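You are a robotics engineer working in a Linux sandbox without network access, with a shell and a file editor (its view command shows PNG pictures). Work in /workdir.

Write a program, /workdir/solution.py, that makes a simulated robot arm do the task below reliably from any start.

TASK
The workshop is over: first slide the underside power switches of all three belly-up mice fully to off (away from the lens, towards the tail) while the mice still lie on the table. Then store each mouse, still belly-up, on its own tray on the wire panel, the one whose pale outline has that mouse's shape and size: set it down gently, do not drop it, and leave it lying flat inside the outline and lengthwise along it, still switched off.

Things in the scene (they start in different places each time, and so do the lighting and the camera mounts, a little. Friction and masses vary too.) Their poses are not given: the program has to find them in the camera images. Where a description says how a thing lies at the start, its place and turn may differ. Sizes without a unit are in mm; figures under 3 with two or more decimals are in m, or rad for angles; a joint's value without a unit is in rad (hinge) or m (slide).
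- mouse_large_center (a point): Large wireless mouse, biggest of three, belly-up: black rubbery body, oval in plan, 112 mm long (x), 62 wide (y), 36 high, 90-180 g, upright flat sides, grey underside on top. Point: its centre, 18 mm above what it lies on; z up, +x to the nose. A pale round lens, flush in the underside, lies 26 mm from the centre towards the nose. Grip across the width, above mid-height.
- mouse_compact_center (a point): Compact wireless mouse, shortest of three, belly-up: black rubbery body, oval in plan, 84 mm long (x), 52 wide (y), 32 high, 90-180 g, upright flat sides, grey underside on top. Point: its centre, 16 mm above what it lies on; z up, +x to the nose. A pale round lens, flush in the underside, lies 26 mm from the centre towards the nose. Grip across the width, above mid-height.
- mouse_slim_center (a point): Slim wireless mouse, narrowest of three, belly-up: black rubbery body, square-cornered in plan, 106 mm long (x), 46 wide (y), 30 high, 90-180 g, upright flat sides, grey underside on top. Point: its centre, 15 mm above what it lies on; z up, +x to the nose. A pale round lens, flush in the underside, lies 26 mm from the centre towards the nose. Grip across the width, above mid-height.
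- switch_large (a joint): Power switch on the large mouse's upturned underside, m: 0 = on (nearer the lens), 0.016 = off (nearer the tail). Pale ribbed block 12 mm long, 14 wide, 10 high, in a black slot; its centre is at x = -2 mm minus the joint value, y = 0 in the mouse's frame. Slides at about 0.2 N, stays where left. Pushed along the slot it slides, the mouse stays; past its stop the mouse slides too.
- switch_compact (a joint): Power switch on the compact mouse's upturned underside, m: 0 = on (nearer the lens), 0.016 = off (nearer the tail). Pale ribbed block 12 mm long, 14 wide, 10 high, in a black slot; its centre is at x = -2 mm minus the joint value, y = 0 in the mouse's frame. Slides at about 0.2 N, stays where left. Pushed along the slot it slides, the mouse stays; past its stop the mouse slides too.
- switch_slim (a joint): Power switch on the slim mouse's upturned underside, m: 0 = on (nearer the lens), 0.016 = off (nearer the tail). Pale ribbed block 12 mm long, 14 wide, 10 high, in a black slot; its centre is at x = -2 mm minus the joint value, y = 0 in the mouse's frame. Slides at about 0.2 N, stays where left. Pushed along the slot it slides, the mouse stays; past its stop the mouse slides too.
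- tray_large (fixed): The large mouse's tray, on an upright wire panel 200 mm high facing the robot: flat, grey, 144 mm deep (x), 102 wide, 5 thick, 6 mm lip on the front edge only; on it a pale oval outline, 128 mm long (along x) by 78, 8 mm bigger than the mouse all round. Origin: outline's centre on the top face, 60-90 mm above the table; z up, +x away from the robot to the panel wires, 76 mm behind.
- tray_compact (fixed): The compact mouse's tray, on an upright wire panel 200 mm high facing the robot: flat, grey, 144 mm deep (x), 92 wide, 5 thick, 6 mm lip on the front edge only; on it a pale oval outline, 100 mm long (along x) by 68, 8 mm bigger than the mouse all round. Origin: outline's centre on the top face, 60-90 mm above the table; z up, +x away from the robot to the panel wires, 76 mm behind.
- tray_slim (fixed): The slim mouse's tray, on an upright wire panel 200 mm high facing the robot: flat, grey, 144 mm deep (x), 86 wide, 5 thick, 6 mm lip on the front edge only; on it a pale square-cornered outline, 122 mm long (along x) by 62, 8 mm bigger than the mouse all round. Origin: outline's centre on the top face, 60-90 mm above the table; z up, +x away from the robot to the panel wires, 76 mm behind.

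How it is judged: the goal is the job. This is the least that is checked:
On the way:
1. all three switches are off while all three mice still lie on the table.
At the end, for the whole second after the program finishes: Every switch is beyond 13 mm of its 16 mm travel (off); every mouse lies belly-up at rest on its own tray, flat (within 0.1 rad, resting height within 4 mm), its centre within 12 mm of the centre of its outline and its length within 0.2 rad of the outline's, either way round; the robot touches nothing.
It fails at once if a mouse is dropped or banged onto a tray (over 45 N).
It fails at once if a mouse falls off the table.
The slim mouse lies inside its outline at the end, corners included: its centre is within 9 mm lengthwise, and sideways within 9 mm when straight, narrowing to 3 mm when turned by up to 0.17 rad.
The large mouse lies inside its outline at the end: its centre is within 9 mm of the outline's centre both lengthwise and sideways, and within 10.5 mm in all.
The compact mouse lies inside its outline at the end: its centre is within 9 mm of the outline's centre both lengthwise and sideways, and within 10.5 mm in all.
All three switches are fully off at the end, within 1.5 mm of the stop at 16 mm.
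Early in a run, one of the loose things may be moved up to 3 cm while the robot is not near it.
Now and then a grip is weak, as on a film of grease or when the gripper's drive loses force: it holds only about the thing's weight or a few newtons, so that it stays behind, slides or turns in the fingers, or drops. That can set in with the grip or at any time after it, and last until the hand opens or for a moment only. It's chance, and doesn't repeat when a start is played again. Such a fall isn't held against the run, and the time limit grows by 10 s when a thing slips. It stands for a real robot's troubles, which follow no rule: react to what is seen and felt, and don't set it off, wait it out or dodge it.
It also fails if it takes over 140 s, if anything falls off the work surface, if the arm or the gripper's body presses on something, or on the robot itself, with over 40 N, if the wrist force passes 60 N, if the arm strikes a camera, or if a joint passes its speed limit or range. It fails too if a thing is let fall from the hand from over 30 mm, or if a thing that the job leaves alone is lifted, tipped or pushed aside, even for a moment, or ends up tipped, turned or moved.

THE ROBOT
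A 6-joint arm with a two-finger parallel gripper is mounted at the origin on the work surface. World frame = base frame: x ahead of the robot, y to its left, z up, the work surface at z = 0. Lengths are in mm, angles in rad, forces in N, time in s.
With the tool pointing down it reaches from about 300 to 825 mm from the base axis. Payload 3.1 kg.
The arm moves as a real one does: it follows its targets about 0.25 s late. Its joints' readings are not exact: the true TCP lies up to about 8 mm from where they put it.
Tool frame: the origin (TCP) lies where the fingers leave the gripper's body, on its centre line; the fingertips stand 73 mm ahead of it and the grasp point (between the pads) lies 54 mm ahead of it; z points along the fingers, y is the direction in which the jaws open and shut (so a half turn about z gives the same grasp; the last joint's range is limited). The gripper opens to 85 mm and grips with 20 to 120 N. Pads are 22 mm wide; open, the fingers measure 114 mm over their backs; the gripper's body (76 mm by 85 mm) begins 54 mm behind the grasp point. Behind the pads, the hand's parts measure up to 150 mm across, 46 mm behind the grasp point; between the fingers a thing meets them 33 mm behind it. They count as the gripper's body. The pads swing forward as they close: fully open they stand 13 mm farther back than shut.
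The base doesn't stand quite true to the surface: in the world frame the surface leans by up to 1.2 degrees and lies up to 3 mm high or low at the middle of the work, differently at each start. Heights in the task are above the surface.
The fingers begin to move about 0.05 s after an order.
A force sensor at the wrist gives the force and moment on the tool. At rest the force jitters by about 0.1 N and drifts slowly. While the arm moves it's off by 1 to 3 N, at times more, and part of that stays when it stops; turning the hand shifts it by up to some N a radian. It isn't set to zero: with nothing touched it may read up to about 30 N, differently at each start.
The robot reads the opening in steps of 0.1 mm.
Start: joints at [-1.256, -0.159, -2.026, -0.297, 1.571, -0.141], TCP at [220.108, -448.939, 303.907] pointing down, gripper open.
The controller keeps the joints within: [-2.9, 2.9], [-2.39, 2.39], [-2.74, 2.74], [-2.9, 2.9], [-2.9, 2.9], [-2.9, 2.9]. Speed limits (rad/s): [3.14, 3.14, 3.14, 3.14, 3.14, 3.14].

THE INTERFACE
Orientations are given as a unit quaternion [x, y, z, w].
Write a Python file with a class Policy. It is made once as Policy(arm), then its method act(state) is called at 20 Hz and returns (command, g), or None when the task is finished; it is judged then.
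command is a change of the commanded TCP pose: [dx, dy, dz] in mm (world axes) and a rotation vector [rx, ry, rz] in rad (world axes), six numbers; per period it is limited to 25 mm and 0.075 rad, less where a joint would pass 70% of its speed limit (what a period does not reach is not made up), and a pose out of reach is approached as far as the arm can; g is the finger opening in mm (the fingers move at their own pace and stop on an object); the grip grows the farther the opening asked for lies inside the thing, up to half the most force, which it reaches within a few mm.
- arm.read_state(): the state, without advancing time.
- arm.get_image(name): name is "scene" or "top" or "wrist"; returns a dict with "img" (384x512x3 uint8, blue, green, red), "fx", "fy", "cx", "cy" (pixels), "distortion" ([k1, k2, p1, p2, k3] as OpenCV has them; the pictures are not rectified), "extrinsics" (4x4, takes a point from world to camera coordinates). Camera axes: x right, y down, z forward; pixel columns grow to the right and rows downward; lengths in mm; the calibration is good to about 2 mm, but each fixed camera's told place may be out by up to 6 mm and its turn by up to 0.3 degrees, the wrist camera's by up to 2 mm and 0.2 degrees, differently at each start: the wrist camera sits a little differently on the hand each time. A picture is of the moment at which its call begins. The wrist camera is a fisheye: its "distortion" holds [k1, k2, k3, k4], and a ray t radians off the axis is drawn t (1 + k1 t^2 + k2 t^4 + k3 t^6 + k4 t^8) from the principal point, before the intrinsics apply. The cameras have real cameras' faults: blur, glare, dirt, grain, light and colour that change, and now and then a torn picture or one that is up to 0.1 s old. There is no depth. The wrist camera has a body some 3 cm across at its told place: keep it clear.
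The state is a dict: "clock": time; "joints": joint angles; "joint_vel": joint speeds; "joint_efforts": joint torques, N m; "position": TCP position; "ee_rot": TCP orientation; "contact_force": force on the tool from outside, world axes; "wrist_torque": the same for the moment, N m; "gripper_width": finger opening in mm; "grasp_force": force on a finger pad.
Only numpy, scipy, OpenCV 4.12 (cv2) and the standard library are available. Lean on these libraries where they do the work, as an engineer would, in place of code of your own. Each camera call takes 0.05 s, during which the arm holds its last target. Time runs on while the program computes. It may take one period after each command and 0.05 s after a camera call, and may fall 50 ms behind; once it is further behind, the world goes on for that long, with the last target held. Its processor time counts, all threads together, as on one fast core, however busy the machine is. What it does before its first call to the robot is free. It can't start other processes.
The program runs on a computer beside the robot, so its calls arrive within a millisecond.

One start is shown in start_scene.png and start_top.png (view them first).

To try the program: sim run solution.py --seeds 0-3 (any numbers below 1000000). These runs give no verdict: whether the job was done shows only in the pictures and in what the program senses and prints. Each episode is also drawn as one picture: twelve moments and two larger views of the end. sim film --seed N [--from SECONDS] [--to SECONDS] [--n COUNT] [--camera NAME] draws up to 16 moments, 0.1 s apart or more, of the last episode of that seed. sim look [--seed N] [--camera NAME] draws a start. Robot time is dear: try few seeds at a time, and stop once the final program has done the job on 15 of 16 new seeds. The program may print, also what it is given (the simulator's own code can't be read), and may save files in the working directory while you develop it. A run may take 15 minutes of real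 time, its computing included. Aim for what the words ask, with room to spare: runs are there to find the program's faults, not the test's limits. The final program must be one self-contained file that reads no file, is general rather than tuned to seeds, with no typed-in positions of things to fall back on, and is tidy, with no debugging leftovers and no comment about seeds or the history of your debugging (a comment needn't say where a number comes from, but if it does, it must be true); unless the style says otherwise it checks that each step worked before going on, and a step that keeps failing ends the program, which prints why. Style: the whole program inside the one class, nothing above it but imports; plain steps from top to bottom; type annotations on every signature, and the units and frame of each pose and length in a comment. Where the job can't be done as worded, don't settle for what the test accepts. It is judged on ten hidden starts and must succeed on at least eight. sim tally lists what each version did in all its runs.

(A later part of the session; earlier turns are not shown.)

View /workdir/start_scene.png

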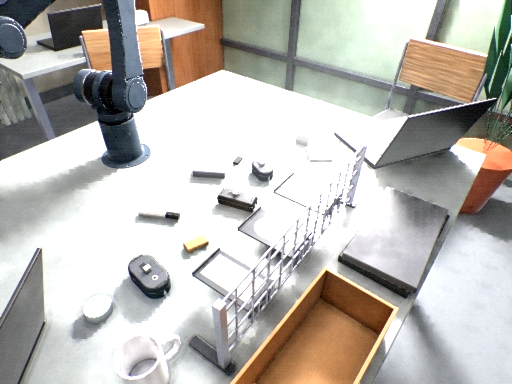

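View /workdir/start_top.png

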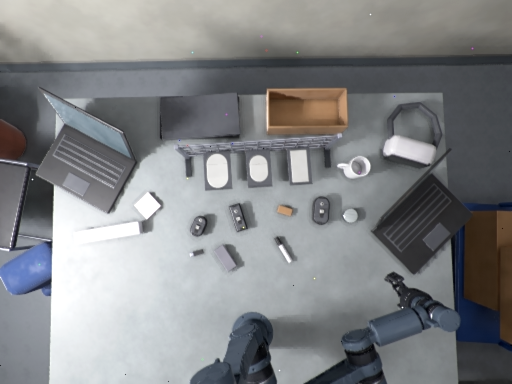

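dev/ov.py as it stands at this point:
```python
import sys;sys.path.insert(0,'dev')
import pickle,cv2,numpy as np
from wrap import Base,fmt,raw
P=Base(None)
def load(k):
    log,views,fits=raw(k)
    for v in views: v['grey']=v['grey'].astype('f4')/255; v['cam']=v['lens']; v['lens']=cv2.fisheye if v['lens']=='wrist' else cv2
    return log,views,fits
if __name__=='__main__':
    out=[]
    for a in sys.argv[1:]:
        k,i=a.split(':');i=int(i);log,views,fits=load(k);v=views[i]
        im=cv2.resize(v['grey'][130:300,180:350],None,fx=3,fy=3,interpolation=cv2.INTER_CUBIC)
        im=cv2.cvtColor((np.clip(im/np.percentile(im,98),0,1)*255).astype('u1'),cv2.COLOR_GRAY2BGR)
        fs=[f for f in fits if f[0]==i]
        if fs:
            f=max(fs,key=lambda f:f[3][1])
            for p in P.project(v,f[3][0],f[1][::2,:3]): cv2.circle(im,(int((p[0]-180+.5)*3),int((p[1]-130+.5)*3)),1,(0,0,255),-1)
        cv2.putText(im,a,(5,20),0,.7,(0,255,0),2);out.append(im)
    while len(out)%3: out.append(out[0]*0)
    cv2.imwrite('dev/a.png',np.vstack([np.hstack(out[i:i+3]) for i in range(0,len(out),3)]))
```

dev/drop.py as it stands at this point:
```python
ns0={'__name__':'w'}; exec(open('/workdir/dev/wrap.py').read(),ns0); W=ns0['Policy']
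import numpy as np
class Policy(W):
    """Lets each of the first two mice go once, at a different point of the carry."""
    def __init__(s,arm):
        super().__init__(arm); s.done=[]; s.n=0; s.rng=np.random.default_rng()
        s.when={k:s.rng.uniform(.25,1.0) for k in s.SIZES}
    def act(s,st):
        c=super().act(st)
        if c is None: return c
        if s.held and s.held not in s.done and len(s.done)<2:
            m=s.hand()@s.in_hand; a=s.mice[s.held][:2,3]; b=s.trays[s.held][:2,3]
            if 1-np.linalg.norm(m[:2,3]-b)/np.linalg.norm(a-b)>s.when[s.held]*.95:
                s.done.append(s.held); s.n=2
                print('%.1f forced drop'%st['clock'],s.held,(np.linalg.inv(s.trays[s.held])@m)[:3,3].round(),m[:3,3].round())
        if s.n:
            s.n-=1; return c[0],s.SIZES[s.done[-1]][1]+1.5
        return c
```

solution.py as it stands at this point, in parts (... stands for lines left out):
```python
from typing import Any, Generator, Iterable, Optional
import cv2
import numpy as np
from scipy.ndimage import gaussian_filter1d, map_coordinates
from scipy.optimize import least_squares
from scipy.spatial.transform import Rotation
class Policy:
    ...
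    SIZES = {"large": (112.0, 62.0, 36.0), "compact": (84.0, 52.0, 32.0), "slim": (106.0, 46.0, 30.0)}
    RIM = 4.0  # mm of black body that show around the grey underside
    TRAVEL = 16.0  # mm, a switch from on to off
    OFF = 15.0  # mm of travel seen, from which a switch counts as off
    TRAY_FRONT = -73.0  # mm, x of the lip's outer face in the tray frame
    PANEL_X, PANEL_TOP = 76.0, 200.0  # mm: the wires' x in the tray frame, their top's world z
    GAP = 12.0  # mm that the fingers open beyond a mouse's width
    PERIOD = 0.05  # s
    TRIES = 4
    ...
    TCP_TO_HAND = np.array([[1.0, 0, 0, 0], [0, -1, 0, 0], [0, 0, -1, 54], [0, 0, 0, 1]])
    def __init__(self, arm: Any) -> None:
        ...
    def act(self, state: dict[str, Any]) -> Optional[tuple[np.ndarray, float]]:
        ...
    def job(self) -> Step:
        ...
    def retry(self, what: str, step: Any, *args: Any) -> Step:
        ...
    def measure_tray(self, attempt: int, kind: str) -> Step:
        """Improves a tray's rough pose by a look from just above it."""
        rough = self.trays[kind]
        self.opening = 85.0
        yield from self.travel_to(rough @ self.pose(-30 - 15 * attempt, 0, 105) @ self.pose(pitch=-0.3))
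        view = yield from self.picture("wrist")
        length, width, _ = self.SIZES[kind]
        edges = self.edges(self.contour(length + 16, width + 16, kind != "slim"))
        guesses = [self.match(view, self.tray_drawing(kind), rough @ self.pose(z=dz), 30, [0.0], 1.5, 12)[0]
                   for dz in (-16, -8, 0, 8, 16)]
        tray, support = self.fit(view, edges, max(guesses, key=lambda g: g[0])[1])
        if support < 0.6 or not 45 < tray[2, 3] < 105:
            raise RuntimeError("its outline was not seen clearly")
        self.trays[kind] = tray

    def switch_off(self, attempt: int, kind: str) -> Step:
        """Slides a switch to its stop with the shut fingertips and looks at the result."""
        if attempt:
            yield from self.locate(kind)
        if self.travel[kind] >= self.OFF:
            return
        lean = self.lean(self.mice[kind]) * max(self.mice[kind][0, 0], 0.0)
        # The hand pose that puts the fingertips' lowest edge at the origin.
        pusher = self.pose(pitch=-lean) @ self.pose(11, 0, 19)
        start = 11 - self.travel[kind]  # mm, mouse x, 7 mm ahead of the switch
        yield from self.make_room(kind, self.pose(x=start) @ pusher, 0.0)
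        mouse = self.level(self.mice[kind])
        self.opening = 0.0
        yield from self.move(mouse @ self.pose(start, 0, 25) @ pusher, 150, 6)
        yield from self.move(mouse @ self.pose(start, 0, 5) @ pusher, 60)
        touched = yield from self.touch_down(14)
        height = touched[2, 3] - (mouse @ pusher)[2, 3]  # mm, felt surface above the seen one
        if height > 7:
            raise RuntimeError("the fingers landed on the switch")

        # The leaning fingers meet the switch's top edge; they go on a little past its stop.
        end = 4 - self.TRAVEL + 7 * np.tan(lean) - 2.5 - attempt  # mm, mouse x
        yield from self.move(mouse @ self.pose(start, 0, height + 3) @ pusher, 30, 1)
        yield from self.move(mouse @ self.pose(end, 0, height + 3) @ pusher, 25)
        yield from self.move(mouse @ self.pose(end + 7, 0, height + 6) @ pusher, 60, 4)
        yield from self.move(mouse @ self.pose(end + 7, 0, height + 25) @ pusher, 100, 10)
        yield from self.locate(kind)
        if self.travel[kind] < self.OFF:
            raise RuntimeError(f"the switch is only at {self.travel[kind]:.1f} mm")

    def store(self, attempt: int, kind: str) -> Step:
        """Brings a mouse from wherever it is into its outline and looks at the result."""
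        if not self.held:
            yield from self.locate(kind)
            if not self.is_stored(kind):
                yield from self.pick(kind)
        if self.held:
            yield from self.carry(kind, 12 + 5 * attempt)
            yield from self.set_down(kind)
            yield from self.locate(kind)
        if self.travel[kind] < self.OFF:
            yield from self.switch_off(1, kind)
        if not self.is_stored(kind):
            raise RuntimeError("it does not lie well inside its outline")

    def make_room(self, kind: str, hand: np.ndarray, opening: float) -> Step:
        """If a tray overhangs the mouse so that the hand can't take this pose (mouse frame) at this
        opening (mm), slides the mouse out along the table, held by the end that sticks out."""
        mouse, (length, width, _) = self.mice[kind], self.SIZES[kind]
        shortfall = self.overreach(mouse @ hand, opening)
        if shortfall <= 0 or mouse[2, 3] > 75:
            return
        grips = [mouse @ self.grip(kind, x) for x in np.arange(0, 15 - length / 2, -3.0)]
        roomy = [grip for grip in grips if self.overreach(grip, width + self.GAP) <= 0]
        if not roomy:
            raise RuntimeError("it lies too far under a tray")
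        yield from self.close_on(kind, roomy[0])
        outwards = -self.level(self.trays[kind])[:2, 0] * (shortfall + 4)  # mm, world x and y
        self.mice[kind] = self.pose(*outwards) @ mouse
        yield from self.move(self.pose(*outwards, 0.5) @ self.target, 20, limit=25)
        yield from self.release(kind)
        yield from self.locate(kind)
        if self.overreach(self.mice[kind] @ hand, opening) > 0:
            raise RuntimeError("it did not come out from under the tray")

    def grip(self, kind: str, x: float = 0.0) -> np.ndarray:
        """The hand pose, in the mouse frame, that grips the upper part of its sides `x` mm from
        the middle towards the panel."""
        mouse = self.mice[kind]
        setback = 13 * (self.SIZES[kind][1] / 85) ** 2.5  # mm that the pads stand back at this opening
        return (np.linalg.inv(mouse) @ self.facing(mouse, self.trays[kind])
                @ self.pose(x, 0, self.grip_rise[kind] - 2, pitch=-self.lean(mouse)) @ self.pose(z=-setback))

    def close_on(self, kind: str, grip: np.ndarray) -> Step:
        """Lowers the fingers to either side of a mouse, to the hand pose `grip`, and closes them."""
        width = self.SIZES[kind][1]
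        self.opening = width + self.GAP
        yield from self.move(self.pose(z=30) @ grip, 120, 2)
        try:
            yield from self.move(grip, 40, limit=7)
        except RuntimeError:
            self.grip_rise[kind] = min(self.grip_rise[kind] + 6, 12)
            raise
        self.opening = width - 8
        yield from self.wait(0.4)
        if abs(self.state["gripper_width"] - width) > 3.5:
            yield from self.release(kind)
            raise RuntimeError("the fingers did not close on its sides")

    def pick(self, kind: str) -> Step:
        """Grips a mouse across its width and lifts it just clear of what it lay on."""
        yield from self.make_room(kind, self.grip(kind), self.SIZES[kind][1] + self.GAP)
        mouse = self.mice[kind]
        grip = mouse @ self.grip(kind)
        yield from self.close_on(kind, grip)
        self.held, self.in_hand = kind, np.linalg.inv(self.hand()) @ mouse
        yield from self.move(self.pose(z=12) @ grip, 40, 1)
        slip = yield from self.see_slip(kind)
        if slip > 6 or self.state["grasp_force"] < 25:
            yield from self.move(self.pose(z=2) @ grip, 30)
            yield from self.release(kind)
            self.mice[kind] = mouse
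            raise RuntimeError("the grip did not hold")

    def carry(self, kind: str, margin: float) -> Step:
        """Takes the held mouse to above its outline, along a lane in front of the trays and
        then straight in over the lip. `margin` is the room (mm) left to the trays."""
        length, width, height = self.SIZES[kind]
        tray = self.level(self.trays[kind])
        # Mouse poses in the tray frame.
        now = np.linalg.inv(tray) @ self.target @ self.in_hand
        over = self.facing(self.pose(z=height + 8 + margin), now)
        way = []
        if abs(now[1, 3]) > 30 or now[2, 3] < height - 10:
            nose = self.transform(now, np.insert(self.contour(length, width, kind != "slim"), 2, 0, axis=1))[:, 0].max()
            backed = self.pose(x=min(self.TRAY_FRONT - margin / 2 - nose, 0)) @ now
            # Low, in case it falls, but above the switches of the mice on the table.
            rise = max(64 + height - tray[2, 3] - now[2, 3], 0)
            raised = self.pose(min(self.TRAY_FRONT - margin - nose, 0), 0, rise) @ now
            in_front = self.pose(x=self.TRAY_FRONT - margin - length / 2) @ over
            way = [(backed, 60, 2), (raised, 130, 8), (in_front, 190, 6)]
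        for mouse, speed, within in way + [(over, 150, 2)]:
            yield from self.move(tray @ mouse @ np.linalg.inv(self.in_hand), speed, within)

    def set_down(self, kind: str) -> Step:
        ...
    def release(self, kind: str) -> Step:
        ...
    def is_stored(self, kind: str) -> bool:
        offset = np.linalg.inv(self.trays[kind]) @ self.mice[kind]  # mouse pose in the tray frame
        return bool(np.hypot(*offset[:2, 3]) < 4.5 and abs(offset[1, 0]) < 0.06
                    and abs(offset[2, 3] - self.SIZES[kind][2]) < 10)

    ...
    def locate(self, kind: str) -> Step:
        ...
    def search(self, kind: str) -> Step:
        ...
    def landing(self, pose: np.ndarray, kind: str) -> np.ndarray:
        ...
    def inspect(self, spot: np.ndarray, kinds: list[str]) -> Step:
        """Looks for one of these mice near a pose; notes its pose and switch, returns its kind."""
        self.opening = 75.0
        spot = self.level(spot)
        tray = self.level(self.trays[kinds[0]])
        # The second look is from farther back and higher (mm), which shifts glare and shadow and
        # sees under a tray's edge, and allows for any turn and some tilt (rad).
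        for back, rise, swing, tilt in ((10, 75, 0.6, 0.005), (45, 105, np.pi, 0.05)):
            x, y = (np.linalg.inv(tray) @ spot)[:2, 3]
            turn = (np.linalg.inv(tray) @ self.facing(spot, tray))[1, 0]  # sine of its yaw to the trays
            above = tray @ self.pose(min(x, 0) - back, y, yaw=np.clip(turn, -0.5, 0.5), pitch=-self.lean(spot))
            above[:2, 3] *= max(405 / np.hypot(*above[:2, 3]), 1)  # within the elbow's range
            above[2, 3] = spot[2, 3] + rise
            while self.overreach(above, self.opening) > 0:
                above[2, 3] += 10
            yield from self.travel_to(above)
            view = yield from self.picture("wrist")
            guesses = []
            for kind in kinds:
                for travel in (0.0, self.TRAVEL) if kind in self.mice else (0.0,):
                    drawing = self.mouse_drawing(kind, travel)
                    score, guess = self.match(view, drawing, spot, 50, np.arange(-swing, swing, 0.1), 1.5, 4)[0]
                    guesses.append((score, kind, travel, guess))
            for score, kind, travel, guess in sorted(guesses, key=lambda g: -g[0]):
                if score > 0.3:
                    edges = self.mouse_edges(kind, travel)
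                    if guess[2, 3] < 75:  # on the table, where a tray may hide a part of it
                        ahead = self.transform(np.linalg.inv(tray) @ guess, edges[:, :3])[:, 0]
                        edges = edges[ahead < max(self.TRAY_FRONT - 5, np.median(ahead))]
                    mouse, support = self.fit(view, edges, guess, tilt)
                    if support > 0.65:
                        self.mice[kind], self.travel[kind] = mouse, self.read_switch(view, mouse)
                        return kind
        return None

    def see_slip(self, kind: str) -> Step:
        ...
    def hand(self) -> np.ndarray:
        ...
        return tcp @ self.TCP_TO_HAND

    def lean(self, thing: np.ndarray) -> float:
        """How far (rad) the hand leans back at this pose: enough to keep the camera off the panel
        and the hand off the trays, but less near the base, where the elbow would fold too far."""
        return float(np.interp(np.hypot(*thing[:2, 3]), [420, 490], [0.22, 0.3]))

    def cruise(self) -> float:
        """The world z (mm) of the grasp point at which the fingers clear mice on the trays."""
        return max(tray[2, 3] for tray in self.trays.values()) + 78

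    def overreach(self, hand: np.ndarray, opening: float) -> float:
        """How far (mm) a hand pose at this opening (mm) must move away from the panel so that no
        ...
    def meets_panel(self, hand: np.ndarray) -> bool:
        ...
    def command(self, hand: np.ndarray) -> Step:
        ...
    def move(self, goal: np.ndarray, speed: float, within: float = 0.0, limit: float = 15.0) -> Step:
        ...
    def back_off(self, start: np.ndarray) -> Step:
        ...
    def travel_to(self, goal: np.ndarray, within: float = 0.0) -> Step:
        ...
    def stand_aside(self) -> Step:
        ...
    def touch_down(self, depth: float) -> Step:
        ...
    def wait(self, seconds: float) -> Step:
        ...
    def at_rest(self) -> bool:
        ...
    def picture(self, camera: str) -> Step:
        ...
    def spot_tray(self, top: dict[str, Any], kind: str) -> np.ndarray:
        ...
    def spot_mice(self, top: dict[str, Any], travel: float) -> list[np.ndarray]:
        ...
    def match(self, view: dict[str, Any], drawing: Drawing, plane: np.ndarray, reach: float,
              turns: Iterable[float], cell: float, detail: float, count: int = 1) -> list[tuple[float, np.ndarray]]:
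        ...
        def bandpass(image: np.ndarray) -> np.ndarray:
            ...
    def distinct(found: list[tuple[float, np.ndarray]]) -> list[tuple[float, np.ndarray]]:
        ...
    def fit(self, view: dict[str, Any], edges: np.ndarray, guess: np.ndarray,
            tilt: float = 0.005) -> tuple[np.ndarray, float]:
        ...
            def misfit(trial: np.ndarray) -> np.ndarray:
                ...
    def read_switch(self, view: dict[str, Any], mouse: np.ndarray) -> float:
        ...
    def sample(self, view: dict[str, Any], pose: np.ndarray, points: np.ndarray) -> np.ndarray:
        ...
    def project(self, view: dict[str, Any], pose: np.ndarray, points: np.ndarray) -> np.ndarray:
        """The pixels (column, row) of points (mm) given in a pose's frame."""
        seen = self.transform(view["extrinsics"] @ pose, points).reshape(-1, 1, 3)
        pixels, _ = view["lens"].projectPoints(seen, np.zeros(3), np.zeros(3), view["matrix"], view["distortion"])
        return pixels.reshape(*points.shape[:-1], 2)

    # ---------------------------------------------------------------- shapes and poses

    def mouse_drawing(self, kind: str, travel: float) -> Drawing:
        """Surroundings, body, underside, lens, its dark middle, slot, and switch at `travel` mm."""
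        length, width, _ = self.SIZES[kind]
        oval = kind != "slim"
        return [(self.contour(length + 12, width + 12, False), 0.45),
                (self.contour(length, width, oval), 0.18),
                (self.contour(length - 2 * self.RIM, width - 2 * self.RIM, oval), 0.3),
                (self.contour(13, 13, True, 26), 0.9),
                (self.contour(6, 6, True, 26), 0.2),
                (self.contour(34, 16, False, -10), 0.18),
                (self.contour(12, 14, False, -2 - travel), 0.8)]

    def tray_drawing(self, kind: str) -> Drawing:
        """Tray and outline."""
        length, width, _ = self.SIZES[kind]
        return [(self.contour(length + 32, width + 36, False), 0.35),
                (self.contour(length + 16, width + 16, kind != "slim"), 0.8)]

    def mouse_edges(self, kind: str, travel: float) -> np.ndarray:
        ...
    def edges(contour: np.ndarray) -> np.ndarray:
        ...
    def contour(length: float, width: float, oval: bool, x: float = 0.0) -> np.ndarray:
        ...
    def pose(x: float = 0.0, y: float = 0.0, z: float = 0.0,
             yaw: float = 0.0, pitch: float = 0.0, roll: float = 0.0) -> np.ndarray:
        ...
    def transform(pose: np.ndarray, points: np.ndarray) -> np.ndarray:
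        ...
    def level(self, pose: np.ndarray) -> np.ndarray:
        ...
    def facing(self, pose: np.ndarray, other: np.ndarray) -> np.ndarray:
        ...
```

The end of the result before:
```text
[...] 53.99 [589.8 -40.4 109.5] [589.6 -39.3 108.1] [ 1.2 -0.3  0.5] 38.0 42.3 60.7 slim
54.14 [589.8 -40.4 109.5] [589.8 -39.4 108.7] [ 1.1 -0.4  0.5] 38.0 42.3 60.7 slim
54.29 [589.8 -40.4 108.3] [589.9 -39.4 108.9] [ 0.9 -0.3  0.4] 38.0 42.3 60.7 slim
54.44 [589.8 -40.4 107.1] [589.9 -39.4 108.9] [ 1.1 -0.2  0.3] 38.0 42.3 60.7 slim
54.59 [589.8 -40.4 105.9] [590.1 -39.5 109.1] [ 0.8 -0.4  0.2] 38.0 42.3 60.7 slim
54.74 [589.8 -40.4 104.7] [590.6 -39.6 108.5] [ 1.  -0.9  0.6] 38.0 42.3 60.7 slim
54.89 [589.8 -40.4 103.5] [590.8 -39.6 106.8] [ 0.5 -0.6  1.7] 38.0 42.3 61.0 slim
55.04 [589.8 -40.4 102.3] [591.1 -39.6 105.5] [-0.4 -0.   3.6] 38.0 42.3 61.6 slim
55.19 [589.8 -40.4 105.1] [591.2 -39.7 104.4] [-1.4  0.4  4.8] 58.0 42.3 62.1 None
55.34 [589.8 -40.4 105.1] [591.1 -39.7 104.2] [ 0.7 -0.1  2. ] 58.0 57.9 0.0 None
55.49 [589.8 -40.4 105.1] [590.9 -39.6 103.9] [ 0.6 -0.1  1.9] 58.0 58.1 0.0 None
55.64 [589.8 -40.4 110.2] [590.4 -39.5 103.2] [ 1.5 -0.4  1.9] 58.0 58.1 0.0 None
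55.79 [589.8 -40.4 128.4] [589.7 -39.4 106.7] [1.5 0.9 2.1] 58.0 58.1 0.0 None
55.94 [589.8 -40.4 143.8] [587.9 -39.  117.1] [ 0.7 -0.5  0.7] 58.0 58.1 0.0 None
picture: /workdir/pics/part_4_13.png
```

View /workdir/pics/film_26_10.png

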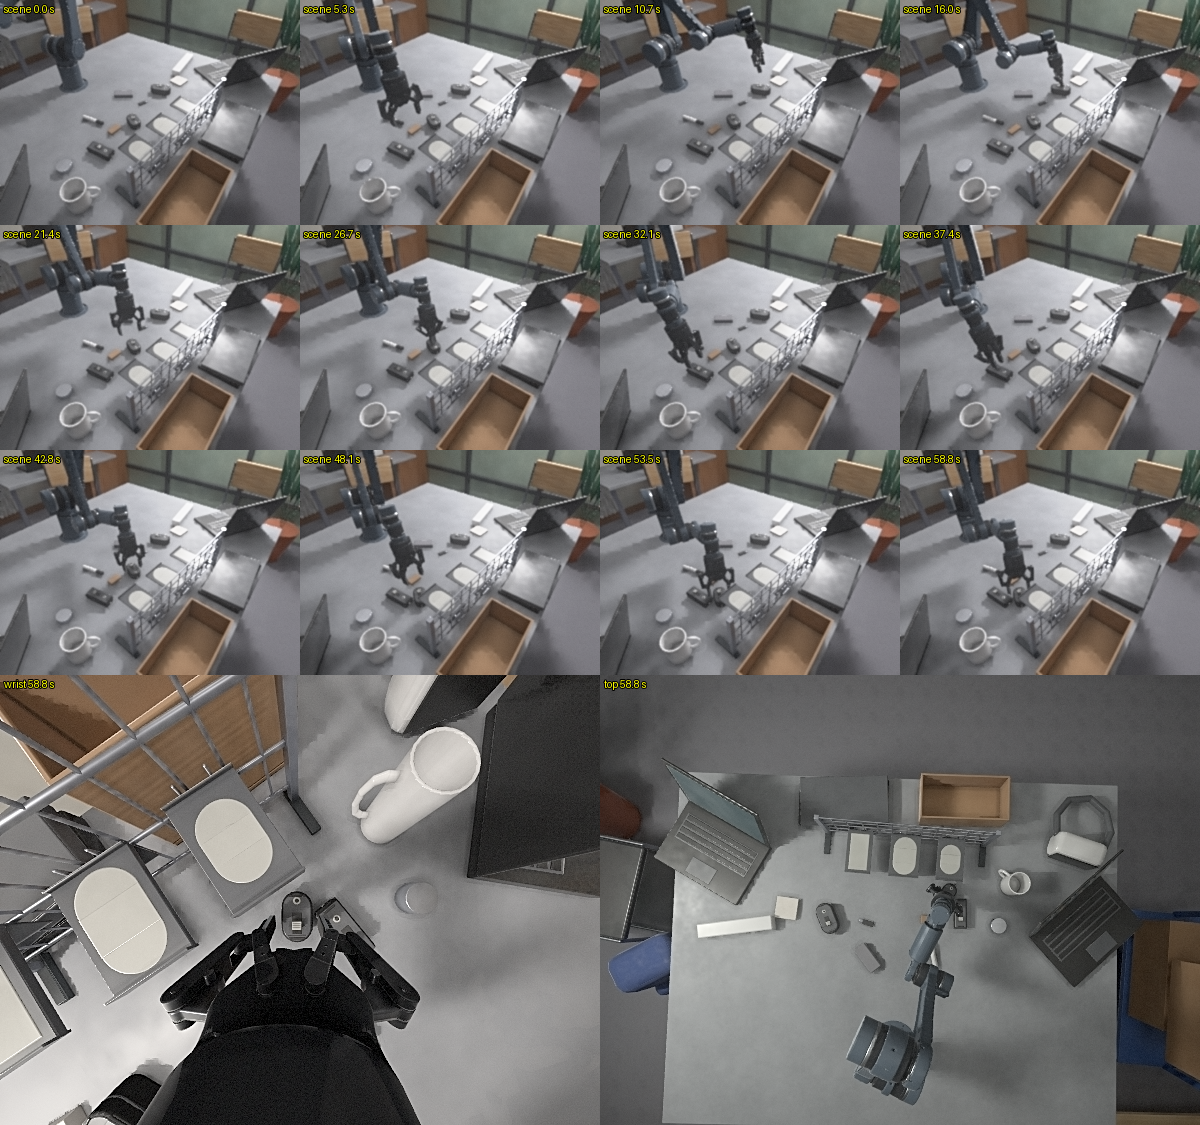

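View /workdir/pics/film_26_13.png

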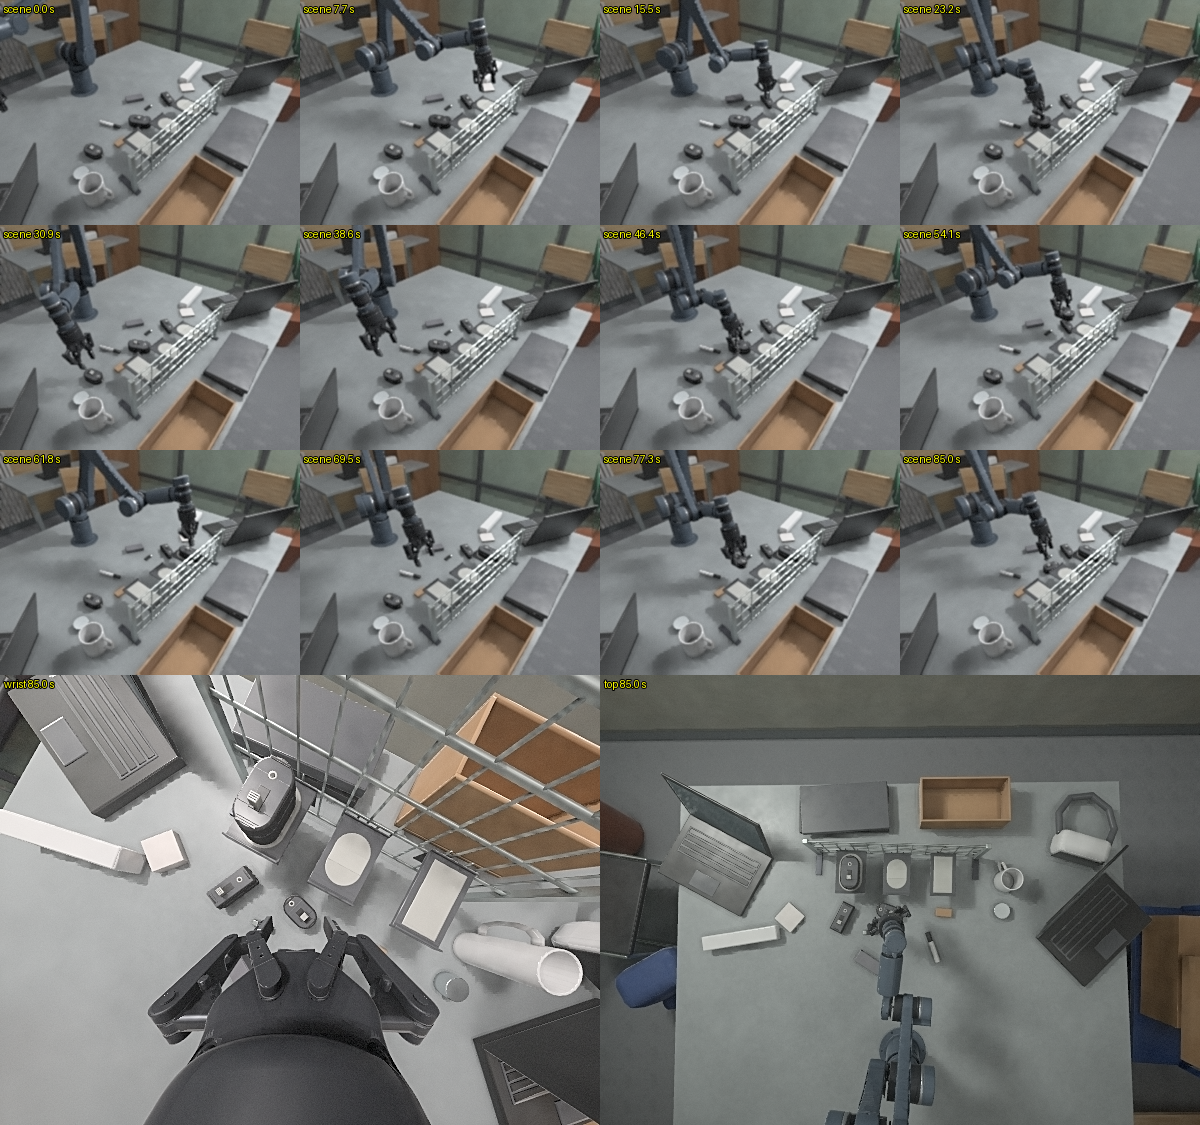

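```bash
cd /workdir; python3 - <<'E'
exec(open('dev/ed.py').read())
rep("TRIES = 4","TRIES = 5")
between("    def switch_off(","    def store(",'''    def switch_off(self, attempt: int, kind: str) -> Step:
        """Slides a switch to its stop with the shut fingertips and looks at the result."""
        if attempt:
            yield from self.locate(kind)
        if self.travel[kind] >= self.OFF:
            return
        # Mouse x, mm: from 7 mm ahead of the switch to a little past its stop.
        start, end = 11 - self.travel[kind], 4 - self.TRAVEL - 2.5 - attempt / 2
        shortfall = self.overreach(self.pusher(self.level(self.mice[kind]), start, 0), 0)
        if shortfall > 0 and self.is_on_table(self.mice[kind]):
            yield from self.slide_out(kind, shortfall + 4)
        yield from self.push(self.level(self.mice[kind]), start, end)
        yield from self.locate(kind)
        if self.travel[kind] < self.OFF:
            raise RuntimeError(f"the switch is only at {self.travel[kind]:.1f} mm")

''')
rep("yield from self.switch_off(1, kind)","yield from self.switch_off(0, kind)")
between("    def make_room(","    def close_on(",'''    def push(self, top: np.ndarray, start: float, end: float) -> Step:
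        """Feels for the mouse's upper face, which is about the xy plane of the pose `top`, and
        pushes the switch just above it, from x = start to x = end (mm in that frame)."""
        if self.is_on_table(top) and self.overreach(self.pusher(top, start, 0), 0) > 0:
            raise RuntimeError("a tray is in the fingers' way")
        self.opening = 0.0
        yield from self.move(self.pusher(top, start, 25), 150, 6)
        yield from self.move(self.pusher(top, start, 5), 50)
        touched = yield from self.touch_down(14)
        face = (touched - self.pusher(top, start, 0))[2, 3]  # mm, felt height above the seen one
        if face > 7:
            raise RuntimeError("the fingers landed on the switch")
        end += 7 * touched[2, 0]  # the leaning fingers meet the switch's top edge first
        yield from self.move(self.pusher(top, start, face + 3), 30, 1, limit=25)
        yield from self.move(self.pusher(top, end, face + 3), 25)
        yield from self.move(self.pusher(top, end + 6, face + 6), 40, 4)
        yield from self.move(self.pusher(top, end + 6, face + 25), 100, 10)

    def slide_out(self, kind: str, distance: float) -> Step:
        """Slides a mouse along the table, `distance` mm away from the trays, by its free end."""
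        yield from self.close_on(kind)
        outwards = -self.level(self.trays[kind])[:2, 0] * distance  # mm, world x and y
        self.mice[kind] = self.pose(*outwards) @ self.mice[kind]
        yield from self.move(self.pose(*outwards, 0.5) @ self.target, 20, limit=25)
        yield from self.release(kind)
        yield from self.locate(kind)

    def tow(self, kind: str) -> Step:
        """Pushes a mouse away from the trays by its switch, which also swings its tail outwards."""
        top = self.level(self.trays[kind])
        top[:3, 3] = (self.mice[kind] @ self.pose(x=-2 - self.travel[kind]))[:3, 3]
        yield from self.push(top, 14, -25)
        self.mice[kind] = self.pose(*(-25 * top[:2, 0])) @ self.mice[kind]

''')
between("    def close_on(","        try:\n",'''    def close_on(self, kind: str) -> Step:
        """Lowers the fingers to either side of a mouse and closes them on it."""
        width = self.SIZES[kind][1]
        grip = self.free_grip(kind)
        if grip is None:
            yield from self.tow(kind)
            raise RuntimeError("there was no room for the fingers")
        self.opening = width + self.GAP
        yield from self.move(self.pose(z=30) @ grip, 120, 2)
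''')
rep("""        yield from self.make_room(kind, self.grip(kind), self.SIZES[kind][1] + self.GAP)
        mouse = self.mice[kind]
        grip = mouse @ self.grip(kind)
        yield from self.close_on(kind, grip)
""","""        yield from self.close_on(kind)
        mouse, grip = self.mice[kind], self.target
""")
rep("""        return bool(np.hypot(*offset[:2, 3]) < 4.5 and abs(offset[1, 0]) < 0.06
                    and abs(offset[2, 3] - self.SIZES[kind][2]) < 10)
""","""        error = np.abs(offset[:3, 3] - [0, 0, self.SIZES[kind][2]])  # mm
        return bool((error < [5.5, 4, 10]).all() and abs(offset[1, 0]) < 0.06 and abs(offset[2, 0]) < 0.06)

    @staticmethod
    def is_on_table(mouse: np.ndarray) -> bool:
        \"\"\"Whether a mouse pose is too low to be on a tray.\"\"\"
        return bool(mouse[2, 3] < 70)
""")
rep("if guess[2, 3] < 75:  # on the table, where a tray may hide a part of it","if self.is_on_table(guess):  # a tray may hide a part of it")
rep("    def cruise(",'''    def pusher(self, top: np.ndarray, x: float, z: float) -> np.ndarray:
        """The hand pose that puts the shut fingertips' lowest edge at (x, 0, z) mm in a level
        frame. The hand leans only as far as that frame faces the panel."""
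        return top @ self.pose(x, 0, z, pitch=-self.lean(top) * max(top[0, 0], 0)) @ self.pose(11, 0, 19)

    def free_grip(self, kind: str) -> Optional[np.ndarray]:
        """The hand pose that grips the upper part of a mouse's sides, as near its middle as the
        trays and the other mice allow; None if they leave no room."""
        length, width, _ = self.SIZES[kind]
        mouse = self.facing(self.mice[kind], self.trays[kind])
        opening = width + self.GAP
        setback = 13 * (width / 85) ** 2.5  # mm that the pads stand back when on the mouse
        # The corners of the open fingertips, hand frame, mm.
        tips = np.array([[x, side * (opening / 2 + y), -10] for x in (-11, 0, 11) for y in (0, 12) for side in (-1, 1)])
        for x in sorted(np.arange(9, 15 - length / 2, -3), key=abs):
            grip = mouse @ self.pose(x, 0, self.grip_rise[kind] - 2, pitch=-self.lean(mouse)) @ self.pose(z=-setback)
            room = [-self.overreach(grip, opening)] if self.is_on_table(mouse) else []  # mm
            for other in self.mice.keys() - {kind}:
                body = self.body(other).astype(np.float32)
                corners = self.transform(np.linalg.inv(self.mice[other]) @ grip, tips)[:, :2]
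                room += [-cv2.pointPolygonTest(body, corner, True) - 1 for corner in corners.tolist()]
            if all(gap >= 0 for gap in room):
                return grip
        return None

    def cruise(''')
rep("""        length, width, height = self.SIZES[kind]
        tray = self.level""","""        length, _, height = self.SIZES[kind]
        tray = self.level""")
rep("""nose = self.transform(now, np.insert(self.contour(length, width, kind != "slim"), 2, 0, axis=1))[:, 0].max()""","""nose = now[0, 3] + (self.body(kind) @ now[0, :2]).max()  # mm, its foremost x""")
rep("""        edges = self.edges(self.contour(length + 16, width + 16, kind != "slim"))""","""        edges = self.edges(self.body(kind, 8))""")
rep("""        length, width, _ = self.SIZES[kind]
        edges = self.edges(self.body""","""        edges = self.edges(self.body""")
rep("""        oval = kind != "slim"
""","")
rep("self.contour(length, width, oval), 0.18","self.body(kind), 0.18")
rep("self.contour(length - 2 * self.RIM, width - 2 * self.RIM, oval)","self.body(kind, -self.RIM)")
rep("""False), 0.35),
                (self.contour(length + 16, width + 16, kind != "slim"), 0.8)]""","""False), 0.35), (self.body(kind, 8), 0.8)]""")
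rep("    def mouse_drawing(",'''    def body(self, kind: str, margin: float = 0.0) -> np.ndarray:
        """A mouse's contour in plan (mm, mouse frame), grown by `margin` mm all round."""
        length, width, _ = self.SIZES[kind]
        return self.contour(length + 2 * margin, width + 2 * margin, kind != "slim")

    def mouse_drawing(''')
save()
E
python3 - <<'E'
import sys;sys.path.insert(0,'/workdir/dev')
from ov import *
for k,kind in ((11,'compact'),(13,'compact'),(8,'compact')):
    log,views,fits=load(k);P=Base(None)
    for f in fits[:3]:
        n=f[1][:,0].max();P.trays[{64:'large',50:'compact',61:'slim'}[round(n)]]=f[3][0]
    for f in fits[3:(6 if k==8 else None)]:
        n=round(f[1][:,1].max()+4)*2
        if f[3][1]>.8 and len(f[4])<2 and (f[4]==() or f[4][0]<.1): P.mice[{62:'large',52:'compact',46:'slim'}[n]]=f[3][0]
    g=P.free_grip(kind);print(k,{a:fmt(b) for a,b in P.mice.items()},None if g is None else fmt(np.linalg.inv(P.mice[kind])@g))
E
sed -i 's/s.rng.uniform(.25,1.0)/s.rng.uniform(.3,.62)/; s/len(s.done)<2/len(s.done)<1/; s/Lets each of the first two mice go once, at a different point/Lets the first mouse go once, at some point/' dev/drop.py; time sim run dev/drop.py --seeds 10,13,14,15
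```

```text
11 {'large': '(433.0,246.2,38.3|0.420,0.000,0.001)', 'compact': '(534.8,-168.2,30.2|-0.647,0.002,0.000)', 'slim': '(467.6,-218.7,27.3|0.186,-0.001,0.001)'} None
13 {'slim': '(463.3,208.3,30.7|-0.460,0.002,0.000)', 'large': '(613.4,170.1,113.7|-0.039,0.009,-0.000)', 'compact': '(485.1,49.6,33.0|1.246,-0.001,-0.000)'} None
8 {'large': '(405.4,227.3,36.8|0.443,-0.002,-0.000)', 'compact': '(520.6,-10.8,28.8|-0.051,0.000,0.000)'} (-4.9,-0.0,-5.6|-0.000,-0.300,-0.000)
seed 10: stopped at 140.01 s: out of time (140.01 s, 17.43 s of it while the program computed)
  peaks (forces smoothed over 0.04 s; joint_speed as a share of its limit): {'wrist_N': 9.23, 'joint_speed': 0.54}
  printed:
    record 15
    46.1 forced drop compact [-110.   -2.   52.] [ 539. -167.  133.]
    46.3 s, storing the compact mouse: it slipped out of the fingers
    70.8 s, storing the compact mouse: the compact mouse is nowhere to be seen belly-up
    96.5 s, storing the compact mouse: the compact mouse is nowhere to be seen belly-up
    121.7 s, storing the compact mouse: the compact mouse is nowhere to be seen belly-up
seed 13: ran (134.88 s, 15.23 s of it while the program computed)
  peaks (forces smoothed over 0.04 s; joint_speed as a share of its limit): {'wrist_N': 31.6, 'joint_speed': 0.51}
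  printed:
    record 16
    47.6 forced drop large [-126.    2.   56.] [491. 177. 134.]
    47.8 s, storing the large mouse: it slipped out of the fingers
    67.6 s, storing the large mouse: the hand ran into something
    89.4 s, storing the large mouse: the hand ran into something
    110.3 s, storing the large mouse: the hand ran into something
    133.1 s, storing the large mouse: the large mouse is nowhere to be seen belly-up
    Giving up: storing the large mouse failed 5 times
seed 14: stopped at 54.73 s: the arm or the gripper's body pressed on something with over 40 N (gripper body on laptop_b_c1) (54.73 s, 4.82 s of it while the program computed)
  peaks (forces smoothed over 0.04 s; joint_speed as a share of its limit): {'wrist_N': 47.49, 'joint_speed': 0.43}
  printed:
    record 17
    46.2 forced drop compact [-131.    4.   51.] [ 524. -161.  135.]
    46.4 s, storing the compact mouse: it slipped out of the fingers
seed 15: ran (94.68 s, 3.53 s of it while the program computed)
  peaks (forces smoothed over 0.04 s; joint_speed as a share of its limit): {'wrist_N': 13.23, 'joint_speed': 0.31}
  printed:
    record 18
    46.6 forced drop compact [-85.  -2.  54.] [542. -33. 130.]
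    46.8 s, storing the compact mouse: it slipped out of the fingers
    All three mice are switched off and stored.
    t=93 l:(-0.3,-0.0,35.3|0.001,0.007,0.000) sw 16.0 c:(0.0,0.2,31.9|-0.007,0.001,0.001) sw 15.2 s:(0.3,0.3,29.1|0.003,-0.002,-0.001) sw 15.9
seed 10 drawn, picture: /workdir/pics/film_30_10.png
seed 13 drawn, picture: /workdir/pics/film_30_13.png
seed 14 drawn, picture: /workdir/pics/film_30_14.png
seed 15 drawn, picture: /workdir/pics/film_30_15.png
4 run

real	6m2.053s
user	0m0.045s
sys	0m0.013s
```

View /workdir/pics/film_30_10.png

View /workdir/pics/film_30_13.png

View /workdir/pics/film_30_14.png

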